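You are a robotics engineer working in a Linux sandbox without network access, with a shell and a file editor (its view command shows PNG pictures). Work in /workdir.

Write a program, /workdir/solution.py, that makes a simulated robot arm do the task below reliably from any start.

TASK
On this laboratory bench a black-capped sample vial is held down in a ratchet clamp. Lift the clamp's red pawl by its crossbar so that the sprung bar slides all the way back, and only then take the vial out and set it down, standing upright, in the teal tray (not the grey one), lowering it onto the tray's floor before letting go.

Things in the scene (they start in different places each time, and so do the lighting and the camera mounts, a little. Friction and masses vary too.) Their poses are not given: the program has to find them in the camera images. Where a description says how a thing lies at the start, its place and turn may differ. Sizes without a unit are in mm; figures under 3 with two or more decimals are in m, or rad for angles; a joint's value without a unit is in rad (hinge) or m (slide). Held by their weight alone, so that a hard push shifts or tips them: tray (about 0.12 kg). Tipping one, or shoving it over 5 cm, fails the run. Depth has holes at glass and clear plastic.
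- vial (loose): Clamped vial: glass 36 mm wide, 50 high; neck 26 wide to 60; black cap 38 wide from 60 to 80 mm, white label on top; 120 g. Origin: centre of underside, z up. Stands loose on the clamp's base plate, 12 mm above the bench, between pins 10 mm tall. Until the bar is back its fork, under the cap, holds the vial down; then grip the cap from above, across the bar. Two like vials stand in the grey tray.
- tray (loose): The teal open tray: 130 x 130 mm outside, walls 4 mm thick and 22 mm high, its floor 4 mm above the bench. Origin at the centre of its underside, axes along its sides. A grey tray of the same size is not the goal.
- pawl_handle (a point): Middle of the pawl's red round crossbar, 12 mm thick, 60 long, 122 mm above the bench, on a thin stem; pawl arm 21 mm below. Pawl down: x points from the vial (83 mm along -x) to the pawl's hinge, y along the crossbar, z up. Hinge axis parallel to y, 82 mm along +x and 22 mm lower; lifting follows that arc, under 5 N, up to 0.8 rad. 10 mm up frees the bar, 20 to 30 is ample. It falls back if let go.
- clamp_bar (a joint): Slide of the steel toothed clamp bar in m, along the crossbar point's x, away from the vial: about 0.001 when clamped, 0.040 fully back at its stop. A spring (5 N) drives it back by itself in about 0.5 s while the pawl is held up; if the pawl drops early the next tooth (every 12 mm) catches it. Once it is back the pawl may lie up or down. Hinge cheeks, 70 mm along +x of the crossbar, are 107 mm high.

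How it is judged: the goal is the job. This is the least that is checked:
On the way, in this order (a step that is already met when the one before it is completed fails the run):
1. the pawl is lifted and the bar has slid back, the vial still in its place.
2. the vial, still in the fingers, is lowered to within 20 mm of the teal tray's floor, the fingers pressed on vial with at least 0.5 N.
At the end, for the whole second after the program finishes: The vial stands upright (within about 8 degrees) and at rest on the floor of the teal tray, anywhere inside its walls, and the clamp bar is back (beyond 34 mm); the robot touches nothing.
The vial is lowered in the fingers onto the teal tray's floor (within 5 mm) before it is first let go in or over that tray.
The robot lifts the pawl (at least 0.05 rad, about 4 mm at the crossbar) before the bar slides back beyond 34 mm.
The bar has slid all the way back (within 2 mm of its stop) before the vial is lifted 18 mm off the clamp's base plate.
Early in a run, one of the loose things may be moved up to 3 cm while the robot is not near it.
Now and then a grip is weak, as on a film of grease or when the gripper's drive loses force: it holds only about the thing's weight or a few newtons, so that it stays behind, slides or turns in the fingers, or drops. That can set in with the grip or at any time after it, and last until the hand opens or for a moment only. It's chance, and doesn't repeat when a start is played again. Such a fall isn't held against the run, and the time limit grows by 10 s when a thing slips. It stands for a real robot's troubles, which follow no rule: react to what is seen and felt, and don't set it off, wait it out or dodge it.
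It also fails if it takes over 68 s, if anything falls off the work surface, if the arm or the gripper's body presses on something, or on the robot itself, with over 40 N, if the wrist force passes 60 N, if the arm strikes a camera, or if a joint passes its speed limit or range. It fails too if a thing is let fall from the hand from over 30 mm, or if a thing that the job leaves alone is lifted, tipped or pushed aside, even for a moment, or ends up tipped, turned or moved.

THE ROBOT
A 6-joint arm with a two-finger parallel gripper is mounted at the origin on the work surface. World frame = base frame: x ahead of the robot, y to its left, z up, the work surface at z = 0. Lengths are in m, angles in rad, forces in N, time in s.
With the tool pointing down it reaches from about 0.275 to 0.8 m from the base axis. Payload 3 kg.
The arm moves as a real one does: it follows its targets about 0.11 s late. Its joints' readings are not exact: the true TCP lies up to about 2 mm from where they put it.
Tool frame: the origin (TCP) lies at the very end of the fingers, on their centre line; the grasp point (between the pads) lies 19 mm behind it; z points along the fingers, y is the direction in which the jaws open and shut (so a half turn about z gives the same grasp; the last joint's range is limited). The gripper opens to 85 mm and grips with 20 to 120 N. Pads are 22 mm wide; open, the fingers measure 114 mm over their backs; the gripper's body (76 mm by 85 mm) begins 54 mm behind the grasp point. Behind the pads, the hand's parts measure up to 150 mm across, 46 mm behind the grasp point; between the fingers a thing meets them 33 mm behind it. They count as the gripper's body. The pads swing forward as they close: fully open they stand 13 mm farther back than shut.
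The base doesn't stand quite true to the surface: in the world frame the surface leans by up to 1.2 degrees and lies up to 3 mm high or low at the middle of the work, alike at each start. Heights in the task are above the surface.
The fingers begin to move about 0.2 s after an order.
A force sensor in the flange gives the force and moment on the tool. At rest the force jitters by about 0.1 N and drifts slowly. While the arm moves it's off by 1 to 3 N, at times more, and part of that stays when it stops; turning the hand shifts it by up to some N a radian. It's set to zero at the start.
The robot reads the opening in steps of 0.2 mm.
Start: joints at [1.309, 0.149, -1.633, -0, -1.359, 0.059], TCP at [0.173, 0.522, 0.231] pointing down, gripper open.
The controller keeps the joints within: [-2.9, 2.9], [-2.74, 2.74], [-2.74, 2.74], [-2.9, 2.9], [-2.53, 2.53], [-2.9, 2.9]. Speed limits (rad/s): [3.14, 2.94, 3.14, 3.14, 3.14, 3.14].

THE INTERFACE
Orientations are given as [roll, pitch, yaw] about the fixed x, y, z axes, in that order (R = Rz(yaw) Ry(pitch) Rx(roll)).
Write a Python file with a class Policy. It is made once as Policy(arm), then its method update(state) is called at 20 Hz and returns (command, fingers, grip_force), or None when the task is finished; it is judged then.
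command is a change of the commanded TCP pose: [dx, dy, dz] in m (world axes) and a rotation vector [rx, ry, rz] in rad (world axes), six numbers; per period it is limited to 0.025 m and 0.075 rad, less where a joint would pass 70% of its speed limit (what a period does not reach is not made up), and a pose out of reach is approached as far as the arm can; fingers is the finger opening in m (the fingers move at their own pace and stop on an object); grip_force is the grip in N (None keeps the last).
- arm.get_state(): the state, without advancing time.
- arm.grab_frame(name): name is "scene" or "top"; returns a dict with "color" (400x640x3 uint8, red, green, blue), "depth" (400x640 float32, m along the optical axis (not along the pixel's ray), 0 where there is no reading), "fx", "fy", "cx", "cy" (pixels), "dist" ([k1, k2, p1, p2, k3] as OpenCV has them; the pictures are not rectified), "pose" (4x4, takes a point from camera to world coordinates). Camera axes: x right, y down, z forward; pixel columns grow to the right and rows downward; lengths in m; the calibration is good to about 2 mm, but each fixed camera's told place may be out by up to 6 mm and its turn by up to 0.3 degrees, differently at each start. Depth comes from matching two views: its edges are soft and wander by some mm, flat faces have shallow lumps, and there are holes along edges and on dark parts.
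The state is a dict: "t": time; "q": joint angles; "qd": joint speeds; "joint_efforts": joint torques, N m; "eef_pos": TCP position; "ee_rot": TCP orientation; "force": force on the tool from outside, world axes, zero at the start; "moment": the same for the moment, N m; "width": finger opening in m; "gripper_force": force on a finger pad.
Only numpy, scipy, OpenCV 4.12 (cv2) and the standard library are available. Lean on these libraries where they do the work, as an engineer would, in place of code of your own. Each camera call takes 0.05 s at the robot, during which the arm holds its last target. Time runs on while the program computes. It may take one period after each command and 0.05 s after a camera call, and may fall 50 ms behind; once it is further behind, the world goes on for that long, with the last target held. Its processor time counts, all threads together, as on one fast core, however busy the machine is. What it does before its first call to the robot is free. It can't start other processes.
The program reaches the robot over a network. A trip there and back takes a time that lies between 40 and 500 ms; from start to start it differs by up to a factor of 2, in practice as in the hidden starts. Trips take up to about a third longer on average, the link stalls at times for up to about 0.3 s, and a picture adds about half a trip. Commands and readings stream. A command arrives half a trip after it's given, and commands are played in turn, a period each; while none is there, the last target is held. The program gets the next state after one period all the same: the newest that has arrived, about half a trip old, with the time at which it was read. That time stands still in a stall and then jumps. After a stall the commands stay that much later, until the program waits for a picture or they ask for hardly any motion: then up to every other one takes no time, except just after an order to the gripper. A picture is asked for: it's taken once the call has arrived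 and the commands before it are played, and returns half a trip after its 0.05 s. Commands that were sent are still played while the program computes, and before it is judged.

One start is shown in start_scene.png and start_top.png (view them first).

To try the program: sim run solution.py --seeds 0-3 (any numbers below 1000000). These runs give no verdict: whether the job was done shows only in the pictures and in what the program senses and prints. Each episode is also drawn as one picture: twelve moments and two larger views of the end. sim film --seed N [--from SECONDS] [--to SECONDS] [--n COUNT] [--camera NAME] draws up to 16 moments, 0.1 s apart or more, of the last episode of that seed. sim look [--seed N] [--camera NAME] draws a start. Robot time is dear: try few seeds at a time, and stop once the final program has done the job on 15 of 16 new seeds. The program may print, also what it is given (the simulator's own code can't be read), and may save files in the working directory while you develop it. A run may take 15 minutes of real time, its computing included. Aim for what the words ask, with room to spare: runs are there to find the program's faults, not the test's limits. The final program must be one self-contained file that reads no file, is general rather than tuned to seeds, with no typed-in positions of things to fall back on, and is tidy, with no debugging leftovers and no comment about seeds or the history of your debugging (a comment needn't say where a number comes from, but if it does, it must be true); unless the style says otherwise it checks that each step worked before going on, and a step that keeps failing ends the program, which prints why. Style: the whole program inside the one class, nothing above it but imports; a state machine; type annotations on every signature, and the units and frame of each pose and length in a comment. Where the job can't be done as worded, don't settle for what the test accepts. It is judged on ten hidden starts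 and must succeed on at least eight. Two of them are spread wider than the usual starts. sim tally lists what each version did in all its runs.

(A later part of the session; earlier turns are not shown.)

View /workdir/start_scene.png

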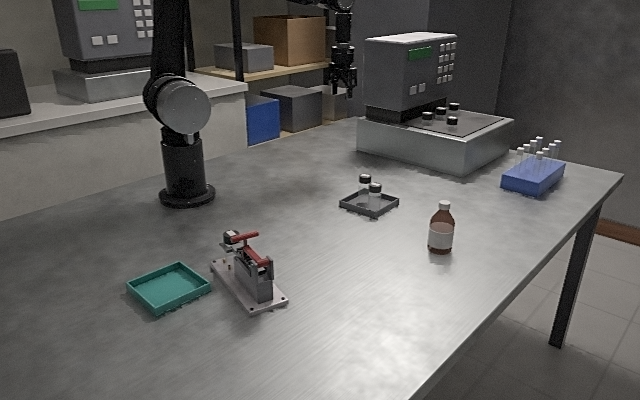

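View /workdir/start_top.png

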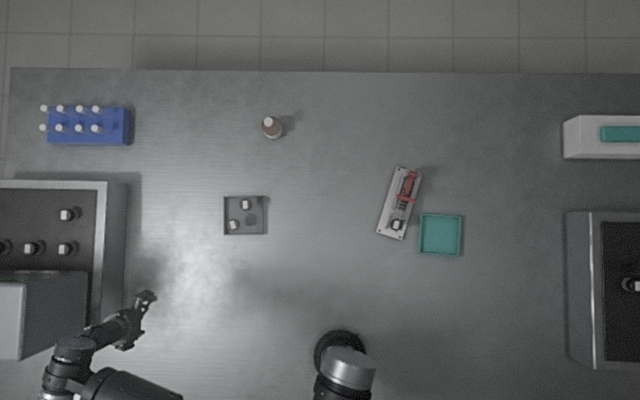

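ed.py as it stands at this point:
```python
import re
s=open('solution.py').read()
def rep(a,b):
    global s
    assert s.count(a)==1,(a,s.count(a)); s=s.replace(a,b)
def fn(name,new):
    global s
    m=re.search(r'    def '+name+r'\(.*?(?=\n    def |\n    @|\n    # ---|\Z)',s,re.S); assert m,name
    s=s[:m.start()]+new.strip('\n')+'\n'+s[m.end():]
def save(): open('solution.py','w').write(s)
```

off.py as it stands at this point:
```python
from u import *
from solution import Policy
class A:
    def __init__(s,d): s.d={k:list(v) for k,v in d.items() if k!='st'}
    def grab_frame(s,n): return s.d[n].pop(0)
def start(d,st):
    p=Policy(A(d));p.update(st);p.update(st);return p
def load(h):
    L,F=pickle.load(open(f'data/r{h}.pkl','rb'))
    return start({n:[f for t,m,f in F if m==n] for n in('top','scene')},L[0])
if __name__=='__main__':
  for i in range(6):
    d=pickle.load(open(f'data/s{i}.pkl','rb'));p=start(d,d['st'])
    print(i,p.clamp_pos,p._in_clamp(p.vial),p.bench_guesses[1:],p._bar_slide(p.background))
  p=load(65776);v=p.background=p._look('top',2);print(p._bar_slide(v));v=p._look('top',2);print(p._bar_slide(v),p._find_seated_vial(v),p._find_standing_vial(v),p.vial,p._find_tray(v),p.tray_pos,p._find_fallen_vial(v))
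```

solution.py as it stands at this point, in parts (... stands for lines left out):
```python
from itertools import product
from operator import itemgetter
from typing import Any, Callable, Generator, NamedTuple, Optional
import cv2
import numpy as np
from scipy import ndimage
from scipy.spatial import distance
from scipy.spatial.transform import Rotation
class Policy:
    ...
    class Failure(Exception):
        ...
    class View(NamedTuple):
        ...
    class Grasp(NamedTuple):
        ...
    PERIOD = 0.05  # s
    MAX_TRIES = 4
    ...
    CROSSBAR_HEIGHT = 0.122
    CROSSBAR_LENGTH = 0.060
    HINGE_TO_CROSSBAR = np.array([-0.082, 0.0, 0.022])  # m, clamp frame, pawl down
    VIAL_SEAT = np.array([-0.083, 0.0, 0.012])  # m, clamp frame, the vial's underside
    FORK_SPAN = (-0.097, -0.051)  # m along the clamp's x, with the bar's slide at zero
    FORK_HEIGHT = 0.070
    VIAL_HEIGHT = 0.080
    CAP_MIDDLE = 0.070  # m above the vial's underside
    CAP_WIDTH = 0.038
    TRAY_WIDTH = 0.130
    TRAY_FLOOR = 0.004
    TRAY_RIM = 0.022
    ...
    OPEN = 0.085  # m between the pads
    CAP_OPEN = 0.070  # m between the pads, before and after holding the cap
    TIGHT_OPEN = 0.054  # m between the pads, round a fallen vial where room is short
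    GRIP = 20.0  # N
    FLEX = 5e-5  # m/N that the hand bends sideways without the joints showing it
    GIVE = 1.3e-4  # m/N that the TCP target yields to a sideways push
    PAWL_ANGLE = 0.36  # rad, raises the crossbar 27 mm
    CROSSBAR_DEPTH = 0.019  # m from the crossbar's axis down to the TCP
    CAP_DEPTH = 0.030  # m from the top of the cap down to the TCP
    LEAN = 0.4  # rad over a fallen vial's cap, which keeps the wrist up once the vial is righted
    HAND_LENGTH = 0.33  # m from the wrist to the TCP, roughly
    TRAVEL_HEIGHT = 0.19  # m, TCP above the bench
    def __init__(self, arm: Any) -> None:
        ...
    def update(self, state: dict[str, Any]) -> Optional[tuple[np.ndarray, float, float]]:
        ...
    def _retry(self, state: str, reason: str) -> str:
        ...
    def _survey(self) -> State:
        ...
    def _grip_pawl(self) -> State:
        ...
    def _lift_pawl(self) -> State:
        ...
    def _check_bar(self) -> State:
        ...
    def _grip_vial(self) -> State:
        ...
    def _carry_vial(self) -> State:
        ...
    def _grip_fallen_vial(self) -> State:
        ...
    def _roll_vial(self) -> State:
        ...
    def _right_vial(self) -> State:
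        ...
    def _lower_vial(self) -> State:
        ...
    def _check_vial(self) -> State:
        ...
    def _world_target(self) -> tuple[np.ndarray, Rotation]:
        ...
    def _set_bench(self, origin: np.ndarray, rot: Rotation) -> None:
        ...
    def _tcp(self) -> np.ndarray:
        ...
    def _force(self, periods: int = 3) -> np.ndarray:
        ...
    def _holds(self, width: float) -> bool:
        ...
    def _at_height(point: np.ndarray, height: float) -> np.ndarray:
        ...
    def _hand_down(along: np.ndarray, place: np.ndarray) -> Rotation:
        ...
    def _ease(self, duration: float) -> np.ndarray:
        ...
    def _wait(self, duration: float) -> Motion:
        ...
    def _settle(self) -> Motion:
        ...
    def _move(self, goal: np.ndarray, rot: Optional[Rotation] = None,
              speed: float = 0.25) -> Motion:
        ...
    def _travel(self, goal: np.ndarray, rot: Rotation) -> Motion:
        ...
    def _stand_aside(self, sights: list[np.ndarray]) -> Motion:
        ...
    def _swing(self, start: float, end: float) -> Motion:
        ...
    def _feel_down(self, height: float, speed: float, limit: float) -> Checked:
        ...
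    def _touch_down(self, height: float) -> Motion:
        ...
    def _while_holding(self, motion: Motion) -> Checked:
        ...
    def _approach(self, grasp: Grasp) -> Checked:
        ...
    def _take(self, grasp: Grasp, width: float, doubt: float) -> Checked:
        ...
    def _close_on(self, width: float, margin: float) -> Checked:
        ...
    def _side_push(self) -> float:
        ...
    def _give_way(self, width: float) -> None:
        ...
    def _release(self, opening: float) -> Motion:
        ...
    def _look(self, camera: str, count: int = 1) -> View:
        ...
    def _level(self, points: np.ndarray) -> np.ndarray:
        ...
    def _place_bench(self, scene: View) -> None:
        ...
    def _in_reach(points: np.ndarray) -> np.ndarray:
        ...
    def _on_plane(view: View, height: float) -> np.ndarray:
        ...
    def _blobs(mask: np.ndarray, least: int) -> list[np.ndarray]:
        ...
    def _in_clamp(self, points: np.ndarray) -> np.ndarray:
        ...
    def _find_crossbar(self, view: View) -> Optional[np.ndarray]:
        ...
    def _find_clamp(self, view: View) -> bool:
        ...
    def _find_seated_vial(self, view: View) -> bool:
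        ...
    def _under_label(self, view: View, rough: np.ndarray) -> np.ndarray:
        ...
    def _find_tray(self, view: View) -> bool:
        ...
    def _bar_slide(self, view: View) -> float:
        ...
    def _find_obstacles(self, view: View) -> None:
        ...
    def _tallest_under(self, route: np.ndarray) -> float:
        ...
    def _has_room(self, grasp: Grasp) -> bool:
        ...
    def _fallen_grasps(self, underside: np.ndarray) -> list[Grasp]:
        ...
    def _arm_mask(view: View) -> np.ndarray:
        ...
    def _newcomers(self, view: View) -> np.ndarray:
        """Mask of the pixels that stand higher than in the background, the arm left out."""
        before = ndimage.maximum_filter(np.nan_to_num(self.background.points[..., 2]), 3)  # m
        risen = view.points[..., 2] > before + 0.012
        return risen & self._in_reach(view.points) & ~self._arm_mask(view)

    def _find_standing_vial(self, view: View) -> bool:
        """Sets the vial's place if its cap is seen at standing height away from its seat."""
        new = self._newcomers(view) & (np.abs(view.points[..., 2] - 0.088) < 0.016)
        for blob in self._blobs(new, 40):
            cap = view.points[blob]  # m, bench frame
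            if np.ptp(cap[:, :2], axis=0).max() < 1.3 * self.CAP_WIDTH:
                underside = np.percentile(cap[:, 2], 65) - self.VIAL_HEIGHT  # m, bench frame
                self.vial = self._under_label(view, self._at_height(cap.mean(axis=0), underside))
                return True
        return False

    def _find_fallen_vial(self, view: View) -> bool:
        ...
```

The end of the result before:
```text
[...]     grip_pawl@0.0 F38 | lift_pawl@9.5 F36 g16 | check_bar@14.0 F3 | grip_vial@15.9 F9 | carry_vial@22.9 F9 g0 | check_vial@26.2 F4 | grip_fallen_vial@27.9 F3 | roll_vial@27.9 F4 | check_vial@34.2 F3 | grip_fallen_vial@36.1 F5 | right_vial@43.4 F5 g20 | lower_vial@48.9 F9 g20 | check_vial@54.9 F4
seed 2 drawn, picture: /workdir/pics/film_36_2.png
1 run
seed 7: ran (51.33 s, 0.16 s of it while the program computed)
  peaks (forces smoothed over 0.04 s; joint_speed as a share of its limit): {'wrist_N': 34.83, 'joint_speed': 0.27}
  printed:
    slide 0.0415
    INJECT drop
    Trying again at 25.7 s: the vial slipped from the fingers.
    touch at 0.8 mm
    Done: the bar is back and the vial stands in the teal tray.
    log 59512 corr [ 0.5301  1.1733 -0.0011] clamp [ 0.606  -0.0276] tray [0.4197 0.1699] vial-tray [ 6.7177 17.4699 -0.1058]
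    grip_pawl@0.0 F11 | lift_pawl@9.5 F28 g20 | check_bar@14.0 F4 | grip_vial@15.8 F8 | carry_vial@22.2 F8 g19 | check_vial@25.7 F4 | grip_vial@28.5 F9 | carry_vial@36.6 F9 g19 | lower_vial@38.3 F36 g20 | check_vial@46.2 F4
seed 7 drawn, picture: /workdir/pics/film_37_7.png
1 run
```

```bash
cd /workdir; awk 'length>100{print FILENAME":"FNR}' solution.py; wc -l solution.py; sed -n 1,470p solution.py
```

```text
762 solution.py
from itertools import product
from operator import itemgetter
from typing import Any, Callable, Generator, NamedTuple, Optional

import cv2
import numpy as np
from scipy import ndimage
from scipy.spatial import distance
from scipy.spatial.transform import Rotation


class Policy:
    """Frees a vial from a ratchet clamp and stands it in the teal tray.

    A state machine: each state is a generator that yields once per control period and returns
    the name of the next state.

    Units are m, rad, N and s throughout. Frames:
      world  the robot's base frame;
      bench  the world frame levelled so that the work surface is z = 0 (used unless stated);
      clamp  on the bench under the crossbar's middle, x from the vial to the hinge, z up;
      tool   at the TCP, z along the fingers, y along the jaws' travel.
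    """

    Motion = Generator[None, None, None]
    Checked = Generator[None, None, bool]
    State = Generator[None, None, str]

    class Failure(Exception):
        """A step cannot be done; the message says why."""

    class View(NamedTuple):
        """One picture, in the bench frame."""

        color: np.ndarray  # per pixel: red, green, blue, 0 to 255
        points: np.ndarray  # per pixel: m, bench frame, NaN without depth
        rays: np.ndarray  # per pixel: direction of sight, bench frame
        origin: np.ndarray  # the camera's place, m, bench frame

    class Grasp(NamedTuple):
        """Where the hand stands before it closes."""

        pos: np.ndarray  # TCP, m, bench frame
        rot: Rotation  # tool to bench
        opening: float  # m between the pads

    PERIOD = 0.05  # s
    MAX_TRIES = 4

    # The things: heights in m above the bench, other lengths in m.
    CROSSBAR_HEIGHT = 0.122
    CROSSBAR_LENGTH = 0.060
    HINGE_TO_CROSSBAR = np.array([-0.082, 0.0, 0.022])  # m, clamp frame, pawl down
    VIAL_SEAT = np.array([-0.083, 0.0, 0.012])  # m, clamp frame, the vial's underside
    FORK_SPAN = (-0.097, -0.051)  # m along the clamp's x, with the bar's slide at zero
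    FORK_HEIGHT = 0.070
    VIAL_HEIGHT = 0.080
    CAP_MIDDLE = 0.070  # m above the vial's underside
    CAP_WIDTH = 0.038
    TRAY_WIDTH = 0.130
    TRAY_FLOOR = 0.004
    TRAY_RIM = 0.022

    # The hand.
    OPEN = 0.085  # m between the pads
    CAP_OPEN = 0.070  # m between the pads, before and after holding the cap
    TIGHT_OPEN = 0.054  # m between the pads, round a fallen vial where room is short
    GRIP = 20.0  # N
    FLEX = 5e-5  # m/N that the hand bends sideways without the joints showing it
    GIVE = 1.3e-4  # m/N that the TCP target yields to a sideways push
    PAWL_ANGLE = 0.36  # rad, raises the crossbar 27 mm
    CROSSBAR_DEPTH = 0.019  # m from the crossbar's axis down to the TCP
    CAP_DEPTH = 0.030  # m from the top of the cap down to the TCP
    LEAN = 0.4  # rad over a fallen vial's cap, which keeps the wrist up once the vial is righted
    HAND_LENGTH = 0.33  # m from the wrist to the TCP, roughly
    TRAVEL_HEIGHT = 0.19  # m, TCP above the bench

    def __init__(self, arm: Any) -> None:
        cv2.setNumThreads(1)
        self.arm = arm
        self.states: dict[str, Callable[[], Policy.State]] = {
            "survey": self._survey,
            "grip_pawl": self._grip_pawl,
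            "lift_pawl": self._lift_pawl,
            "check_bar": self._check_bar,
            "grip_vial": self._grip_vial,
            "carry_vial": self._carry_vial,
            "grip_fallen_vial": self._grip_fallen_vial,
            "roll_vial": self._roll_vial,
            "right_vial": self._right_vial,
            "lower_vial": self._lower_vial,
            "check_vial": self._check_vial,
        }
        self.running = self._survey()
        self.failures: dict[str, int] = {}
        self.sensed: dict[str, Any] = {}
        self.forces: list[np.ndarray] = []  # N, world axes, one per period
        self.free_force = np.zeros(3)  # N, bench axes, read just before the fingers closed

        self.bench_rot = Rotation.identity()  # bench to world
        self.bench_pos = np.zeros(3)  # the bench frame's origin, m, world frame
        self.bench_guesses: list[np.ndarray] = []  # for bench_pos, m, world frame, best first
        self.pixel_rays: dict[str, np.ndarray] = {}  # camera frame, at unit depth
        self.levels: dict[str, np.ndarray] = {}  # 4x4, m: world as a camera tells it, to bench

        self.pos = np.zeros(3)  # TCP target, m, bench frame
        self.rot = Rotation.identity()  # TCP target, tool to bench
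        self.sent: Optional[tuple[np.ndarray, Rotation]] = None  # last target, m, world frame
        self.fingers = self.OPEN  # m

        self.clamp_pos = np.zeros(3)  # m, bench frame
        self.clamp_rot = Rotation.identity()  # clamp to bench
        self.tray_pos = np.zeros(3)  # middle of the floor, m, bench frame
        self.tray_rot = Rotation.identity()  # tray to bench
        self.vial = np.zeros(3)  # middle of the underside, m, bench frame
        self.vial_axis = np.array([0.0, 0.0, 1.0])  # of a fallen vial, to its cap, bench frame
        self.hold = np.zeros(3)  # from the held vial's underside to the TCP, m, bench axes
        self.lowered = False  # whether the fingers set the vial down where it now is
        self.background: Optional[Policy.View] = None  # from the top, vial still in the clamp
        self.obstacles = np.zeros((0, 3))  # points that stand above the bench, m, bench frame

    def update(self, state: dict[str, Any]) -> Optional[tuple[np.ndarray, float, float]]:
        """Runs the state machine for one period."""
        self.sensed = state
        self.forces.append(np.array(state["force"]))
        if self.sent is None:
            self.pos = np.array(state["eef_pos"])
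            self.rot = Rotation.from_euler("xyz", state["ee_rot"])
            self.sent = self._world_target()
        while True:
            try:
                next(self.running)
                break
            except StopIteration as transition:
                if transition.value == "done":
                    print("Done: the bar is back and the vial stands in the teal tray.")
                    return None
                self.running = self.states[transition.value]()
            except self.Failure as failure:
                print(f"Giving up: {failure}.")
                return None
        pos, rot = self._world_target()
        command = np.r_[pos - self.sent[0], (rot * self.sent[1].inv()).as_rotvec()]
        self.sent = pos, rot
        return command, self.fingers, self.GRIP

    def _retry(self, state: str, reason: str) -> str:
        """Counts a failed check and names the state to go on from, unless it keeps failing."""
        self.failures[reason] = self.failures.get(reason, 0) + 1
        if self.failures[reason] >= self.MAX_TRIES:
            raise self.Failure(f"{reason}, {self.MAX_TRIES} times")
        print(f"Trying again at {self.sensed['t']:.1f} s: {reason}.")
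        return state

    # ---------------------------------------------------------------- states

    def _survey(self) -> State:
        """Finds the bench, the clamp and the tray."""
        yield
        self.levels.clear()
        top = self._look("top", 2)
        if not self._find_clamp(top):
            return self._retry("survey", "the clamp with its vial is not seen")
        if not self._find_tray(top):
            return self._retry("survey", "the teal tray is not seen")
        self.background = top
        self._place_bench(self._look("scene"))
        return "grip_pawl"

    def _grip_pawl(self) -> State:
        """Grips the crossbar by its ends, and learns by touch where the clamp's middle is."""
        height = self.CROSSBAR_HEIGHT - self.CROSSBAR_DEPTH  # m, TCP above the bench
        rot = self._hand_down(self.clamp_rot.apply([1, 0, 0]), self.clamp_pos)
        grasp = self.Grasp(self._at_height(self.clamp_pos, height), rot, self.OPEN)
        if not (yield from self._take(grasp, self.CROSSBAR_LENGTH, 0.01)):
            yield from self._move(self._at_height(self.pos, self.TRAVEL_HEIGHT))
            self.bench_guesses.append(self.bench_guesses.pop(0))
            self._set_bench(self.bench_guesses[0], self.bench_rot)
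            return self._retry("grip_pawl", "the fingers missed the crossbar")
        jaws = rot.apply([0, 1, 0])
        flex = self._side_push() * self.FLEX  # m
        error = jaws * ((self._tcp() - grasp.pos) @ jaws + flex)  # m, bench axes
        self._set_bench(self.bench_pos + self.bench_rot.apply(error), self.bench_rot)
        return "lift_pawl"

    def _lift_pawl(self) -> State:
        """Holds the pawl up while the bar runs back, then lays it down again."""
        yield from self._swing(0.0, self.PAWL_ANGLE)
        yield from self._wait(1.5)
        if not self._holds(self.CROSSBAR_LENGTH):
            yield from self._release(self.OPEN)
            return self._retry("grip_pawl", "the crossbar slipped from the fingers")
        yield from self._swing(self.PAWL_ANGLE, 0.08)
        yield from self._release(self.OPEN)
        return "check_bar"

    def _check_bar(self) -> State:
        """Sees that the fork has left the vial, and where the vial and the tray are now."""
        yield from self._stand_aside([self.clamp_pos, *np.linspace(self.vial, self.tray_pos, 3)])
        view = self.background = self._look("top", 2)
        if not self._find_tray(view) or not self._find_seated_vial(view):
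            return self._retry("check_bar", "the vial or the tray is not seen")
        if self._bar_slide(view) < 0.036:
            return self._retry("grip_pawl", "the bar is not back")
        self._find_obstacles(view)
        return "grip_vial"

    def _grip_vial(self) -> State:
        """Grips the standing vial's cap from above, across the bar where there is room."""
        options = []
        for depth, turn in product((self.CAP_DEPTH, 0.018), (0.0, np.pi / 2, 0.8, -0.8)):  # m, rad
            rot = self._hand_down(self.clamp_rot.apply([np.cos(turn), np.sin(turn), 0]), self.vial)
            pos = self.vial + [0, 0, self.VIAL_HEIGHT - depth]  # m, bench frame
            options.append(self.Grasp(pos, rot, self.CAP_OPEN))
        seated = np.linalg.norm(self._in_clamp(self.vial) - self.VIAL_SEAT) < 0.008
        grasp = options[0] if seated else next(filter(self._has_room, options), None)
        if grasp is None:
            raise self.Failure("the vial stands where the hand has no room")
        self.lowered = False
        if not (yield from self._take(grasp, self.CAP_WIDTH, 0.005)):
            return self._retry("check_vial", "the fingers missed the cap")
        self.hold = grasp.pos - self.vial
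        return "carry_vial"

    def _carry_vial(self) -> State:
        """Lifts the vial from between the pins and carries it round the fork to the tray."""
        x, y, _ = self._in_clamp(self.pos)  # m, clamp frame
        tray_x, tray_y, _ = self._in_clamp(self.tray_pos)  # m, clamp frame
        side = np.sign(tray_y)
        corners = [[x, y, 0.0]]  # m, clamp frame
        if y * side < 0.055:
            front = min(x, self.VIAL_SEAT[0] - 0.012)
            corners += [[front, y, 0.0], [front, side * 0.055, 0.0]]
        shift = np.clip(0.13 - abs(tray_y), 0.0, 0.02)  # m, keeps the hand clear of the crossbar
        corners.append([tray_x, tray_y + side * shift, 0.0])
        route = self.clamp_pos + self.clamp_rot.apply(corners)  # m, bench frame
        # TCP above the bench, m: even a vial that has slid to the fingertips passes clear.
        height = self._tallest_under(route) + self.VIAL_HEIGHT + 0.005
        for index, point in enumerate(route):
            leg = self._move(self._at_height(point, height), speed=0.13 if index else 0.05)
            if not (yield from self._while_holding(leg)):
                return self._retry("check_vial", "the vial slipped from the fingers")
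        return "lower_vial"

    def _grip_fallen_vial(self) -> State:
        """Grips the cap of a vial that lies on its side."""
        self.lowered = False
        grasps = self._fallen_grasps(self.vial)
        if not grasps:
            return self._retry("roll_vial", "the fallen vial lies too close to something")
        if not (yield from self._take(grasps[0], self.CAP_WIDTH, 0.005)):
            return self._retry("check_vial", "the fingers missed the fallen vial")
        self.hold = grasps[0].pos - self.vial
        return "right_vial"

    def _roll_vial(self) -> State:
        """Straddles a fallen vial above rim height and rolls it to where it can be gripped."""
        middle = self.vial + self.VIAL_HEIGHT / 2 * self.vial_axis  # m, bench frame
        rot = self._hand_down(self._at_height(self.vial_axis, 0.0), middle)
        straddle = self.Grasp(self._at_height(middle, self.TRAY_RIM + 0.001), rot, self.TIGHT_OPEN)
        jaws = rot.apply([0, 1, 0])
        rolls = sorted(np.linspace(-0.05, 0.05, 20), key=abs)  # m along the jaws' travel
        room = [len(self._fallen_grasps(self.vial + roll * jaws)) for roll in rolls]
        if not any(room) or not self._has_room(straddle):
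            raise self.Failure("the vial has fallen where the hand has no room")
        roll = rolls[np.argmax(room)]
        play = np.sign(roll) * (self.TIGHT_OPEN - self.CAP_WIDTH) / 2  # m before a pad pushes
        if (yield from self._approach(straddle)):
            yield from self._move(self.pos + (roll + play) * jaws, speed=0.03)
            yield from self._move(self.pos - play * jaws, speed=0.03)
        return "check_vial"

    def _right_vial(self) -> State:
        """Turns the hand on its side so that the vial hangs upright above the tray.

        The wrist goes to the tray's side away from the clamp, at most about 0.55 m from the base.
        """
        reach = np.linalg.norm(self.tray_pos)  # m
        cosine = (reach**2 + self.HAND_LENGTH**2 - 0.55**2) / (2 * reach * self.HAND_LENGTH)
        side = np.sign(np.cross(self.tray_pos, self.clamp_pos)[2])
        yaw = np.arctan2(self.tray_pos[1], self.tray_pos[0]) + side * np.arccos(max(cosine, 0.0))
        ahead = np.array([np.cos(yaw), np.sin(yaw), 0.0])  # along the fingers, bench frame
        axis = self.rot.inv().apply(self.vial_axis)  # tool frame
        righted = Rotation.align_vectors([[0, 0, 1], ahead], [axis, [0, 0, 1]], [np.inf, 1])[0]
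        # A fallen vial's place is rough: assume the lowest hold, so that the descent reaches down.
        self.hold = (righted * self.rot.inv()).apply(self.hold) - [0, 0, 0.008]
        above = self._at_height(self.tray_pos + self.hold, self.TRAVEL_HEIGHT)  # m, bench frame
        for leg in (self._travel(above, self._hand_down(self.tray_pos, above)),
                    self._move(above, righted),
                    self._move(self._at_height(above, 0.1), speed=0.1)):
            if not (yield from self._while_holding(leg)):
                return self._retry("check_vial", "the vial slipped from the fingers")
        return "lower_vial"

    def _lower_vial(self) -> State:
        """Lowers the vial onto the tray's floor and lets go."""
        if not (yield from self._while_holding(self._touch_down(self.TRAY_FLOOR + self.hold[2]))):
            return self._retry("check_vial", "the vial slipped from the fingers")
        yield from self._release(self.CAP_OPEN)
        self.lowered = True
        return "check_vial"

    def _check_vial(self) -> State:
        """Looks where the vial has ended up: the job is done, or it is picked up again."""
        left_at = self._tcp()  # m, bench frame
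        yield from self._stand_aside([left_at, self.tray_pos])
        view = self._look("top", 2)
        if not self._find_tray(view):
            return self._retry("check_vial", "the teal tray is not seen")
        self._find_obstacles(view)
        if self._find_seated_vial(view) or self._find_standing_vial(view):
            in_tray = self.tray_rot.inv().apply(self.vial - self.tray_pos)  # m, tray's axes
            if self.lowered and np.all(np.abs(in_tray) < [0.045, 0.045, 0.007]):
                return "done"
            if self.lowered:
                return self._retry("grip_vial", "the vial does not stand on the tray's floor")
            return "grip_vial"
        if self._find_fallen_vial(view):
            return "grip_fallen_vial"
        return self._retry("check_vial", "the vial is not seen")

    # ---------------------------------------------------------------- motion

    def _world_target(self) -> tuple[np.ndarray, Rotation]:
        """The TCP target, m, world frame."""
        return self.bench_pos + self.bench_rot.apply(self.pos), self.bench_rot * self.rot

    def _set_bench(self, origin: np.ndarray, rot: Rotation) -> None:
        """Puts the bench frame at origin (m, world frame) without moving the arm."""
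        pos, tool = self._world_target()
        self.bench_pos, self.bench_rot = origin, rot
        self.pos, self.rot = rot.inv().apply(pos - origin), rot.inv() * tool

    def _tcp(self) -> np.ndarray:
        """The TCP as last read, m, bench frame."""
        return self.bench_rot.inv().apply(self.sensed["eef_pos"] - self.bench_pos)

    def _force(self, periods: int = 3) -> np.ndarray:
        """The mean force on the tool over the last periods, N, bench axes."""
        return self.bench_rot.inv().apply(np.mean(self.forces[-periods:], axis=0))

    def _holds(self, width: float) -> bool:
        """Whether the closed fingers are kept apart by a thing of this width (m)."""
        return abs(self.sensed["width"] - width) < 0.003

    @staticmethod
    def _at_height(point: np.ndarray, height: float) -> np.ndarray:
        """The point at another height, m, bench frame."""
        return np.array([point[0], point[1], height])

    @staticmethod
    def _hand_down(along: np.ndarray, place: np.ndarray) -> Rotation:
        """Tool down, square to a direction, wrist least turned at place (m, bench frame)."""
        x, y, z = along if along[:2] @ place[:2] > 0 else -along
        return Rotation.from_euler("xyz", [np.pi, -np.arctan2(z, np.hypot(x, y)), np.arctan2(y, x)])

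    def _ease(self, duration: float) -> np.ndarray:
        """Shares of a path, one per period, with a soft start and stop."""
        steps = int(np.ceil(duration / self.PERIOD))
        return (1 - np.cos(np.pi * np.arange(1, steps + 1) / steps)) / 2

    def _wait(self, duration: float) -> Motion:
        for _ in range(round(duration / self.PERIOD)):
            yield

    def _settle(self) -> Motion:
        """Waits for the arm to rest at its target, and makes up any motion that was cut short."""
        for _ in range(30):
            yield
            error = np.linalg.norm(self._tcp() - self.pos)  # m
            if error < 0.001 and np.abs(self.sensed["qd"]).max() < 0.015:
                return
        if error > 0.04:
            raise self.Failure("the arm does not reach its target")
        if error > 0.005:
            goal, self.pos = self.pos, self._tcp()  # m, bench frame
            self.sent = self._world_target()
            yield from self._move(goal, speed=0.03)
            yield from self._wait(0.5)

    def _move(self, goal: np.ndarray, rot: Optional[Rotation] = None,
              speed: float = 0.25) -> Motion:
        """Moves the TCP straight to goal (m, bench frame) at a mean speed (m/s) at most."""
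        start, start_rot = self.pos, self.rot
        turn = np.zeros(3) if rot is None else (rot * start_rot.inv()).as_rotvec()
        cruise = max(np.linalg.norm(goal - start) / speed, np.linalg.norm(turn) / 0.6)  # s
        for share in self._ease(max(cruise, np.sqrt(cruise), self.PERIOD)):
            self.pos = start + share * (goal - start)
            self.rot = Rotation.from_rotvec(share * turn) * start_rot
            yield

    def _travel(self, goal: np.ndarray, rot: Rotation) -> Motion:
        """Takes the hand up and over to above goal (m, bench frame)."""
        if self.pos[2] < self.TRAVEL_HEIGHT - 0.01:
            yield from self._move(self._at_height(self.pos, self.TRAVEL_HEIGHT))
        yield from self._move(self._at_height(goal, self.TRAVEL_HEIGHT), rot)

    def _stand_aside(self, sights: list[np.ndarray]) -> Motion:
        """Swings the arm the shortest way out of the top view of sights (m, bench frame)."""
        radius = 0.40  # m from the base axis
        outline = np.vstack([np.linspace([radius, self.TRAVEL_HEIGHT], [radius, 0.55], 5),
                             np.linspace([radius, 0.55], [0.0, 0.7], 8)])  # radius and height, m
        camera = self.background.origin
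        options = []
        for bearing in np.linspace(-1.3, 1.3, 27):
            outward = np.array([np.cos(bearing), np.sin(bearing), 0.0])
            rays = outline @ [outward, [0, 0, 1]] - camera
            hidden = camera - rays * camera[2] / rays[:, 2:]  # m, bench frame
            gap = distance.cdist(hidden[:, :2], np.array(sights)[:, :2]).min()  # m
            options.append((-min(gap, 0.22), np.linalg.norm(radius * outward - self.pos), outward))
        outward = min(options, key=itemgetter(0, 1))[2]
        yield from self._travel(radius * outward, self._hand_down(outward, outward))
        yield from self._wait(0.1)

    def _swing(self, start: float, end: float) -> Motion:
        """Follows the crossbar's arc between two pawl angles (rad), giving way sideways."""
        angles = start + (end - start) * np.r_[0.0, self._ease(1.2)]
        pawl = self.clamp_rot * Rotation.from_euler("y", angles[:, None])
        for step in np.diff(pawl.apply(self.HINGE_TO_CROSSBAR), axis=0):  # m, bench axes
            self.pos = self.pos + step
            self._give_way(self.CROSSBAR_LENGTH)
            yield

    def _feel_down(self, height: float, speed: float, limit: float) -> Checked:
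        """Sinks to height (m, bench frame); stops and is true if pushed up by limit (N)."""
        yield from self._settle()
        free = self._force()[2]
        for _ in range(int((self.pos[2] - height) / speed / self.PERIOD) + 20):
            self.pos = self._at_height(self.pos, max(height, self.pos[2] - speed * self.PERIOD))
            yield
            if self._force(1)[2] - free > limit:
                self.pos = self._at_height(self.pos, self._tcp()[2])
                return True
            if self._tcp()[2] < height + 0.0005:
                break
        return False

    def _touch_down(self, height: float) -> Motion:
        """Sinks until the held vial stands, which is expected at a TCP height (m, bench frame).

        The pace is slow wherever a vial that has slid in the fingers could meet the floor. An
        early touch counts if it is firm or comes twice. A weak grip may feel no touch at all,
        so the descent ends a little below the expected height.
        """
        earliest = self.TRAY_FLOOR + self.VIAL_HEIGHT + 0.002  # m, TCP above the bench
        yield from self._move(self._at_height(self.pos, earliest), speed=0.05)
        free = self._force()[2]  # N
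        last_touch = np.inf  # m, TCP above the bench
        while (yield from self._feel_down(height - 0.008, 0.0055, 3.5)):
            if self.pos[2] < height + 0.003 or self.pos[2] > last_touch - 0.004:
                return
            last_touch = self.pos[2]
            yield from self._wait(0.3)
            if self._force(5)[2] - free > 5.0:
                return

    def _while_holding(self, motion: Motion) -> Checked:
        """Runs a motion; breaks it off, opens the hand and is false if the vial is lost."""
        for _ in motion:
            yield
            if not self._holds(self.CAP_WIDTH):
                yield from self._release(self.CAP_OPEN)
                return False
        return True

    def _approach(self, grasp: Grasp) -> Checked:
        """Comes down to grasp from above; false if the fingers meet something on the way."""
        self.fingers = grasp.opening
        yield from self._travel(grasp.pos, grasp.rot)
        yield from self._move(grasp.pos + [0, 0, 0.03], speed=0.15)
```

```bash
cd /workdir; python - <<'E'
from ed import *
rep('''        left_at = self._tcp()  # m, bench frame
        yield from self._stand_aside([left_at, self.tray_pos])''','''        yield from self._stand_aside([self.vial, self.tray_pos])''')
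rep('''            yield
            if not self._holds(self.CAP_WIDTH):''','''            yield
            self.vial = self._tcp() - self.hold
            if not self._holds(self.CAP_WIDTH):''')
rep("# middle of the underside, m","# middle of the underside as last known, m")
rep('''standing height away from its seat."""
        new = self._newcomers(view) & (np.abs''','''standing height near where it last was."""
        near = np.linalg.norm((view.points - self.vial)[..., :2], axis=-1) < 0.12
        new = self._newcomers(view) & near & (np.abs''')
rep("        return risen & self._in_reach(view.points) & ~self._arm_mask(view)","        arm = self._arm_mask(view) | self._arm_mask(self.background)\n        return risen & self._in_reach(view.points) & ~arm")
rep("< 0.036:","< 0.035:")
rep('''-> Motion:
        for _ in range(round''','''-> Motion:
        """Holds the target for a duration (s)."""
        for _ in range(round''')
rep("        free = self._force()[2]\n","        free = self._force()[2]  # N\n")
save()
E
sed -n 470,770p solution.py
cat > off3.py <<'E'
from off import *
import glob
for fn in sorted(glob.glob('data/r*.pkl')):
    h=fn[6:-4];p=load(h);v=p.background
    r,g,b=np.moveaxis(v.color,-1,0)
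    red=(r-np.maximum(g,b)>.2*(r+10))&(abs(g-b)<.2*r);lv=abs(v.points[...,2]-.125)<.01
    t=(np.minimum(g,b)-r)/(g+10);m=np.linalg.norm((v.points-p.tray_pos)[...,:2],axis=-1)<.05
    print(h,[int(x.sum()) for x in p._blobs(red&lv&p._in_reach(v.points),1)],len(p.bench_guesses),((p.bench_guesses[-1]-p.bench_guesses[1])*1e3).round(1),p._in_clamp(p.vial)[:2],'teal',np.percentile(t[m],2).round(2),np.percentile((b/g)[m],98).round(2),'yaw %.2f'%p.clamp_rot.as_rotvec()[2])
E
python off3.py
```

```text
        yield from self._travel(grasp.pos, grasp.rot)
        yield from self._move(grasp.pos + [0, 0, 0.03], speed=0.15)
        return not (yield from self._feel_down(grasp.pos[2], 0.025, 5.0))

    def _take(self, grasp: Grasp, width: float, doubt: float) -> Checked:
        """Grips a thing of this width (m) that may lie doubt (m) to one side; true if held."""
        if not (yield from self._approach(grasp)):
            return False
        if (yield from self._close_on(width, 2 * doubt)):
            return True
        yield from self._release(grasp.opening)
        return False

    def _close_on(self, width: float, margin: float) -> Checked:
        """Closes on a thing of this width (m), slowly over the last margin (m) of opening."""
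        yield from self._settle()
        self.free_force = self._force()
        self.fingers = width + margin
        gripped = 0  # periods
        for _ in range(100):
            self.fingers = self.fingers - 0.0004 if self.fingers > width - 0.002 else width - 0.015
            self._give_way(width)
            yield
            if self.sensed["width"] < width - 0.008:
                return False
            gripped = gripped + 1 if self.fingers < width - 0.01 and self._holds(width) else 0
            if gripped >= 12:
                return True
        return False

    def _side_push(self) -> float:
        """The force along the jaws' travel since they began to close, N."""
        return float((self._force(1) - self.free_force) @ self.rot.apply([0, 1, 0]))

    def _give_way(self, width: float) -> None:
        """Steps the hand sideways to centre it on a thing of this width (m) that pushes a pad."""
        push = self._side_push()
        if abs(push) > 2.5:
            jaws = self.rot.apply([0, 1, 0])
            slack = max(self.sensed["width"] - width, 0.0)  # m
            offset = (self._tcp() - self.pos) @ jaws + np.sign(push) * slack / 2  # m
            self.pos = self.pos + jaws * np.clip(offset + push * self.GIVE, -0.0015, 0.0015)

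    def _release(self, opening: float) -> Motion:
        """Opens the fingers to opening (m)."""
        self.fingers = opening
        for _ in range(60):
            yield
            if self.sensed["width"] > opening - 0.003:
                return
        raise self.Failure("the fingers do not open")

    # ---------------------------------------------------------------- sight

    def _look(self, camera: str, count: int = 1) -> View:
        """Averages count pictures. A camera's first look levels it against the bench."""
        frames = [self.arm.grab_frame(camera) for _ in range(count)]
        frame = frames[0]
        if camera not in self.pixel_rays:
            rows, columns = frame["depth"].shape
            pixels = np.mgrid[:columns, :rows].T.reshape(-1, 1, 2).astype(np.float32)
            matrix = np.array([[frame["fx"], 0, frame["cx"]], [0, frame["fy"], frame["cy"]],
                               [0, 0, 1]])
            flat = cv2.undistortPoints(pixels, matrix, np.asarray(frame["dist"]))
            self.pixel_rays[camera] = cv2.convertPointsToHomogeneous(flat).reshape(rows, columns, 3)
        depths = np.array([each["depth"] for each in frames])
        readings = np.count_nonzero(depths, axis=0)
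        depth = (depths.sum(axis=0) / np.where(readings, readings, np.nan))[..., None]  # m
        pose = np.asarray(frame["pose"])
        if camera not in self.levels:
            sample = (self.pixel_rays[camera] * depth)[::3, ::3].reshape(-1, 3)
            self.levels[camera] = self._level(sample @ pose[:3, :3].T + pose[:3, 3])
        pose = self.levels[camera] @ pose
        rays = self.pixel_rays[camera] @ pose[:3, :3].T
        color = np.mean([each["color"] for each in frames], axis=0, dtype=np.float32)
        return self.View(color, pose[:3, 3] + rays * depth, rays, pose[:3, 3])

    def _level(self, points: np.ndarray) -> np.ndarray:
        """The 4x4 transform that takes the surface among points (m, world frame) to z = 0."""
        points = points[self._in_reach(points)]
        normal, middle = np.array([0.0, 0.0, 1.0]), np.zeros(3)
        for margin in (0.03, 0.01, 0.005, 0.004):  # m from the plane
            near = points[np.abs((points - middle) @ normal) < margin]
            if len(near) < 100:
                raise self.Failure("the bench is not seen")
            middle = near.mean(axis=0)
            normal = np.linalg.eigh(np.cov(near.T))[1][:, 0]
            normal = normal * np.sign(normal[2])
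        level = np.eye(4)
        level[:3, :3] = Rotation.align_vectors([[0, 0, 1]], [normal])[0].as_matrix()
        level[2, 3] = -normal @ middle
        return level

    def _place_bench(self, scene: View) -> None:
        """Ties the bench frame to the world by the mean of what the two cameras tell."""
        crossbar = self._at_height(self.clamp_pos, self.CROSSBAR_HEIGHT)  # m, bench frame
        seen = {"top": crossbar}
        second = self._find_crossbar(scene)
        if second is not None and np.linalg.norm(second - crossbar) < 0.03:
            seen["scene"] = second
        to_world = np.linalg.inv([self.levels[camera] for camera in seen])
        rot = Rotation.from_matrix(to_world[:, :3, :3]).mean()
        origins = [each[:3] @ np.r_[point, 1] - rot.apply(crossbar)
                   for each, point in zip(to_world, seen.values())]  # m, world frame
        self.bench_guesses = [np.mean(origins, axis=0), *origins]
        self._set_bench(self.bench_guesses[0], rot)

    @staticmethod
    def _in_reach(points: np.ndarray) -> np.ndarray:
        """Which points (m, bench or world frame) lie ahead of the robot, about within reach."""
        radius = np.hypot(points[..., 0], points[..., 1])
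        return (points[..., 0] > 0.1) & (radius > 0.2) & (radius < 0.85)

    @staticmethod
    def _on_plane(view: View, height: float) -> np.ndarray:
        """Where each pixel's ray comes to a height, m, bench frame."""
        return view.origin + view.rays * ((height - view.origin[2]) / view.rays[..., 2:])

    @staticmethod
    def _blobs(mask: np.ndarray, least: int) -> list[np.ndarray]:
        """Masks of the patches of at least so many pixels, largest first, small gaps bridged."""
        labels, _ = ndimage.label(ndimage.binary_dilation(mask))
        sizes = np.bincount(labels[mask])
        return [mask & (labels == label) for label in np.argsort(-sizes) if sizes[label] >= least]

    def _in_clamp(self, points: np.ndarray) -> np.ndarray:
        """The x, y and z (m, clamp frame) of points (m, bench frame)."""
        return np.moveaxis((points - self.clamp_pos) @ self.clamp_rot.as_matrix(), -1, 0)

    def _find_crossbar(self, view: View) -> Optional[np.ndarray]:
        """The middle of the red crossbar with the pawl down, m, bench frame."""
        r, g, b = np.moveaxis(view.color, -1, 0)
        red = (r - np.maximum(g, b) > 0.2 * (r + 10)) & (np.abs(g - b) < 0.2 * r)
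        level = np.abs(view.points[..., 2] - self.CROSSBAR_HEIGHT - 0.003) < 0.010
        plane = self._on_plane(view, self.CROSSBAR_HEIGHT)
        for blob in self._blobs(red & level & self._in_reach(view.points), 10):
            middle = plane[blob].mean(axis=0)
            axes = np.linalg.eigh(np.cov(plane[blob][:, :2].T))[1]
            across, along = np.abs((plane[red] - middle)[:, :2] @ axes).T  # m
            bar = plane[red][(across < 0.014) & (along < 0.05)]
            if 0.75 < np.ptp(bar[:, :2] @ axes[:, 1]) / self.CROSSBAR_LENGTH < 1.5:
                return bar.mean(axis=0)
        return None

    def _find_clamp(self, view: View) -> bool:
        """Sets the clamp's pose from its crossbar and the line of its tall parts."""
        crossbar = self._find_crossbar(view)
        if crossbar is None:
            return False
        near = np.linalg.norm((view.points - crossbar)[..., :2], axis=-1) < 0.12
        tall = self._blobs(near & (view.points[..., 2] > 0.06), 200)
        if not tall:
            return False
        body = view.points[tall[0] & (view.points[..., 2] > 0.082)]  # cap, pawl and cheeks
        middle = body[:, :2].mean(axis=0)
        axis = np.linalg.eigh(np.cov(body[:, :2].T))[1][:, 1]
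        along = (body - crossbar)[:, :2] @ axis  # m
        axis = axis * np.sign(np.median(along[np.abs(np.abs(along) - 0.035) < 0.02]))
        self.clamp_pos = np.r_[middle + axis * ((crossbar[:2] - middle) @ axis), 0.0]
        self.clamp_rot = Rotation.from_euler("z", np.arctan2(axis[1], axis[0]))
        return self._find_seated_vial(view)

    def _find_seated_vial(self, view: View) -> bool:
        """Sets the vial's place if its cap is seen above the clamp's seat."""
        seat = self.clamp_pos + self.clamp_rot.apply(self.VIAL_SEAT)  # m, bench frame
        offset = view.points - seat - [0, 0, self.VIAL_HEIGHT]
        cap = (np.linalg.norm(offset[..., :2], axis=-1) < 0.028) & (np.abs(offset[..., 2]) < 0.009)
        if cap.sum() < 40:
            return False
        self.vial = self._under_label(view, self._at_height(view.points[cap].mean(axis=0), seat[2]))
        return True

    def _under_label(self, view: View, rough: np.ndarray) -> np.ndarray:
        """Centres a standing vial's rough place (m, bench frame) under its white label."""
        plane = self._on_plane(view, rough[2] + self.VIAL_HEIGHT)
        cap = np.linalg.norm((plane - rough)[..., :2], axis=-1) < 0.016
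        grey = view.color[cap].mean(axis=1)
        white = np.clip(grey - (grey.min() + grey.max()) / 2, 1e-6, None)
        return self._at_height(np.average(plane[cap], axis=0, weights=white), rough[2])

    def _find_tray(self, view: View) -> bool:
        """Sets the tray's pose from a low teal square of its size."""
        r, g, b = np.moveaxis(view.color, -1, 0)
        teal = (np.minimum(g, b) - r > 0.15 * (g + 10)) & (b < 1.15 * g)
        plane = self._on_plane(view, self.TRAY_RIM)
        for blob in self._blobs(teal & self._in_reach(plane) & ~(view.points[..., 2] > 0.04), 500):
            middle, sides, angle = cv2.minAreaRect(plane[blob][:, :2].astype(np.float32))
            if np.allclose(sides, self.TRAY_WIDTH, atol=0.02):
                self.tray_pos = np.r_[middle, self.TRAY_FLOOR]
                self.tray_rot = Rotation.from_euler("z", angle, degrees=True)
                return True
        return False

    def _bar_slide(self, view: View) -> float:
        """The bar's slide (m) that best explains where the fork's prongs are seen."""
        x, y, _ = self._in_clamp(self._on_plane(view, self.FORK_HEIGHT))  # m, clamp frame
        height = view.points[..., 2]  # m, bench frame
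        from_cap = self._on_plane(view, self.vial[2] + self.CAP_MIDDLE) - self.vial  # m
        lanes = ((np.abs(np.abs(y) - 0.02) < 0.004) & (x > -0.11) & (x < -0.008) & (height < 0.08)
                 & (np.linalg.norm(from_cap[..., :2], axis=-1) > 0.021))
        slides = np.arange(0.0, 0.045, 0.001)  # m
        shifted = x[lanes] - slides[:, None]
        prong = (shifted > self.FORK_SPAN[0]) & (shifted < self.FORK_SPAN[1])
        agreement = np.sum(prong == (height[lanes] > 0.04), axis=1)
        return float(slides[agreement == agreement.max()].mean())

    def _find_obstacles(self, view: View) -> None:
        """Sets the points that stand above the bench, but for the arm and a dropped vial.

        The tray's rim, which depth blurs, is drawn from the tray's pose.
        """
        raised = (view.points[..., 2] > 0.011) & self._in_reach(view.points) & ~self._arm_mask(view)
        seen = view.points[raised & ~ndimage.maximum_filter(self._newcomers(view), 5)]
        from_tray = self.tray_rot.inv().apply(seen - self.tray_pos)[:, :2]  # m, tray's axes
        outside = np.abs(from_tray).max(axis=1) > self.TRAY_WIDTH / 2 + 0.005
        corners = np.array([[1, 1, 0], [-1, 1, 0], [-1, -1, 0], [1, -1, 0], [1, 1, 0]])
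        square = np.linspace(corners[:-1], corners[1:], 90).reshape(-1, 3)
        rim = (self._at_height(self.tray_pos, self.TRAY_RIM)
               + self.tray_rot.apply(square * (self.TRAY_WIDTH / 2 - 0.003)))  # m, bench frame
        self.obstacles = np.vstack([seen[outside], rim])

    def _tallest_under(self, route: np.ndarray) -> float:
        """The height (m) to clear along a route (m, bench frame) that skirts the clamp."""
        x, y, z = self._in_clamp(self.obstacles)  # m, clamp frame
        others = self.obstacles[((np.abs(x) > 0.12) | (np.abs(y) > 0.04)) & (z > 0.04)]
        path = np.linspace(route[:-1], route[1:], 30).reshape(-1, 3)  # m, bench frame
        under = others[distance.cdist(others[:, :2], path[:, :2]).min(axis=1) < 0.05]
        return float(under[:, 2].max()) if len(under) > 5 else self.TRAY_RIM

    def _has_room(self, grasp: Grasp) -> bool:
        """Whether the closing fingers and the hand's body stay clear of the obstacles."""
        x, y, z = grasp.rot.inv().apply(self.obstacles - grasp.pos).T  # m, tool frame
        fingers = ((np.abs(x) < 0.013) & (np.abs(y) > 0.015)
                   & (np.abs(y) < grasp.opening / 2 + 0.014) & (z < 0.0))
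        knuckles = (np.abs(x) < 0.022) & (np.abs(y) < 0.075) & (z < -0.06)
        body = (np.hypot(x, y) < 0.048) & (z < -0.068)
        return np.count_nonzero(fingers | knuckles | body) < 3

    def _fallen_grasps(self, underside: np.ndarray) -> list[Grasp]:
        """The grasps with room, best first, were the fallen vial at underside (m, bench frame)."""
        cap = underside + self.CAP_MIDDLE * self.vial_axis  # m, bench frame
        lean = Rotation.from_rotvec(self.LEAN * np.cross([0, 0, 1], self.vial_axis))
        rot = lean * self._hand_down(self.vial_axis, cap)
        options = [self.Grasp(cap - shift * self.vial_axis + rot.apply([0, 0, 0.011]), rot, opening)
                   for opening in (self.CAP_OPEN, self.TIGHT_OPEN)
                   for shift in (0.0, 0.007, 0.014)]  # m towards the neck
        return list(filter(self._has_room, options))

    @staticmethod
    def _arm_mask(view: View) -> np.ndarray:
        """Mask of the pixels on or next to the raised arm."""
        return ndimage.maximum_filter(view.points[..., 2] > 0.16, 9)

    def _newcomers(self, view: View) -> np.ndarray:
        """Mask of the pixels that stand higher than in the background, the arm left out."""
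        before = ndimage.maximum_filter(np.nan_to_num(self.background.points[..., 2]), 3)  # m
        risen = view.points[..., 2] > before + 0.012
        arm = self._arm_mask(view) | self._arm_mask(self.background)
        return risen & self._in_reach(view.points) & ~arm

    def _find_standing_vial(self, view: View) -> bool:
        """Sets the vial's place if its cap is seen at standing height near where it last was."""
        near = np.linalg.norm((view.points - self.vial)[..., :2], axis=-1) < 0.12
        new = self._newcomers(view) & near & (np.abs(view.points[..., 2] - 0.088) < 0.016)
        for blob in self._blobs(new, 40):
            cap = view.points[blob]  # m, bench frame
            if np.ptp(cap[:, :2], axis=0).max() < 1.3 * self.CAP_WIDTH:
                underside = np.percentile(cap[:, 2], 65) - self.VIAL_HEIGHT  # m, bench frame
                self.vial = self._under_label(view, self._at_height(cap.mean(axis=0), underside))
                return True
        return False

    def _find_fallen_vial(self, view: View) -> bool:
        """Sets the pose of a vial on its side: a low cap next to the hole that glass leaves."""
        radius = self.CAP_WIDTH / 2  # m
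        holes = ndimage.binary_opening(np.isnan(view.points[..., 2]), np.ones((3, 3)))
        new = self._newcomers(view) & (np.abs(view.points[..., 2] - 0.05) < 0.022)
        for blob in self._blobs(new, 20):
            cap = view.points[blob].mean(axis=0)  # m, bench frame
            cap[2] = np.percentile(view.points[blob][:, 2], 85) - radius
            plane = self._on_plane(view, cap[2])
            glass = self._blobs(holes & (np.linalg.norm(plane - cap, axis=-1) < 0.08), 60)
            if not glass:
                continue
            heading = cap - plane[glass[0]].mean(axis=0)
            heading = heading / np.linalg.norm(heading)
            ground = self.background.points - cap  # m from the cap, bench axes
            back, aside = -ground @ heading, ground @ np.cross([0, 0, 1], heading)  # m
            under = ((back > 0.03) & (back < self.CAP_MIDDLE) & (np.abs(aside) < 0.006)
                     & (ground[..., 2] < 0.01))
            slopes = (ground[under][:, 2] + radius) / back[under]
            pitch = -np.arctan(np.percentile(slopes, 90)) if under.any() else 0.0  # rad
            self.vial_axis = np.cos(pitch) * heading + [0, 0, np.sin(pitch)]
            self.vial = cap - self.CAP_MIDDLE * self.vial_axis
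            return True
        return False
3505 [35] 3 [ 9.5 -0.9  1. ] [-0.0833 -0.0013] teal 0.31 0.98 yaw 0.16
37971 [43] 3 [-4.  -9.8 -3.6] [-0.0831 -0.0003] teal 0.14 0.99 yaw -0.16
39636 [38] 3 [-3.1  1.4 -9.6] [-0.0836 -0.0014] teal 0.3 0.98 yaw 0.01
5180 [33] 3 [-0.2 -0.8  2.8] [-0.0826  0.0005] teal 0.3 0.98 yaw -0.44
5196 [34] 3 [-0.9 -3.7 -1. ] [-0.0837  0.0002] teal 0.27 0.99 yaw 0.11
59512 [42] 3 [-0.9 -3.3  8.7] [-0.0842 -0.0008] teal 0.29 0.99 yaw -0.42
63738 [41] 3 [2.4 7.2 1.7] [-0.0843 -0.0011] teal 0.23 1.0 yaw -0.71
64197 [39] 3 [-2.6  3.9 -3.3] [-0.0841  0.0002] teal 0.26 0.99 yaw 0.32
65368 [39] 3 [-1.1 -7.8 -4.2] [-0.0834 -0.0023] teal 0.3 0.97 yaw -0.36
65776 [42] 3 [-4.  -2.3 10.5] [-0.0837  0.0003] teal 0.29 0.98 yaw -0.44
69107 [38] 3 [-1.8  1.  -5.1] [-0.0843 -0.0003] teal 0.22 0.98 yaw -0.66
72601 [44] 3 [  8.9 -10.5  -1.2] [-0.0836 -0.0009] teal 0.27 0.99 yaw -0.01
88863 [44] 3 [-2.6 -8.5 -6.4] [-0.0841  0.001 ] teal 0.29 0.98 yaw -0.34
9218 [41] 3 [-8.4 -1.3 -2.1] [-0.0837 -0.0015] teal 0.32 0.99 yaw -0.21
92194 [47] 3 [-0.4 -5.7 -0.2] [-0.0832 -0.0021] teal 0.29 0.98 yaw -0.17
94088 [46] 3 [ 3.5 -7.6 -2.6] [-0.0833  0.0024] teal 0.29 0.98 yaw 0.12
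/workdir/off3.py:8: RuntimeWarning: divide by zero encountered in divide
  print(h,[int(x.sum()) for x in p._blobs(red&lv&p._in_reach(v.points),1)],len(p.bench_guesses),((p.bench_guesses[-1]-p.bench_guesses[1])*1e3).round(1),p._in_clamp(p.vial)[:2],'teal',np.percentile(t[m],2).round(2),np.percentile((b/g)[m],98).round(2),'yaw %.2f'%p.clamp_rot.as_rotvec()[2])
/workdir/off3.py:8: RuntimeWarning: invalid value encountered in divide
  print(h,[int(x.sum()) for x in p._blobs(red&lv&p._in_reach(v.points),1)],len(p.bench_guesses),((p.bench_guesses[-1]-p.bench_guesses[1])*1e3).round(1),p._in_clamp(p.vial)[:2],'teal',np.percentile(t[m],2).round(2),np.percentile((b/g)[m],98).round(2),'yaw %.2f'%p.clamp_rot.as_rotvec()[2])
```

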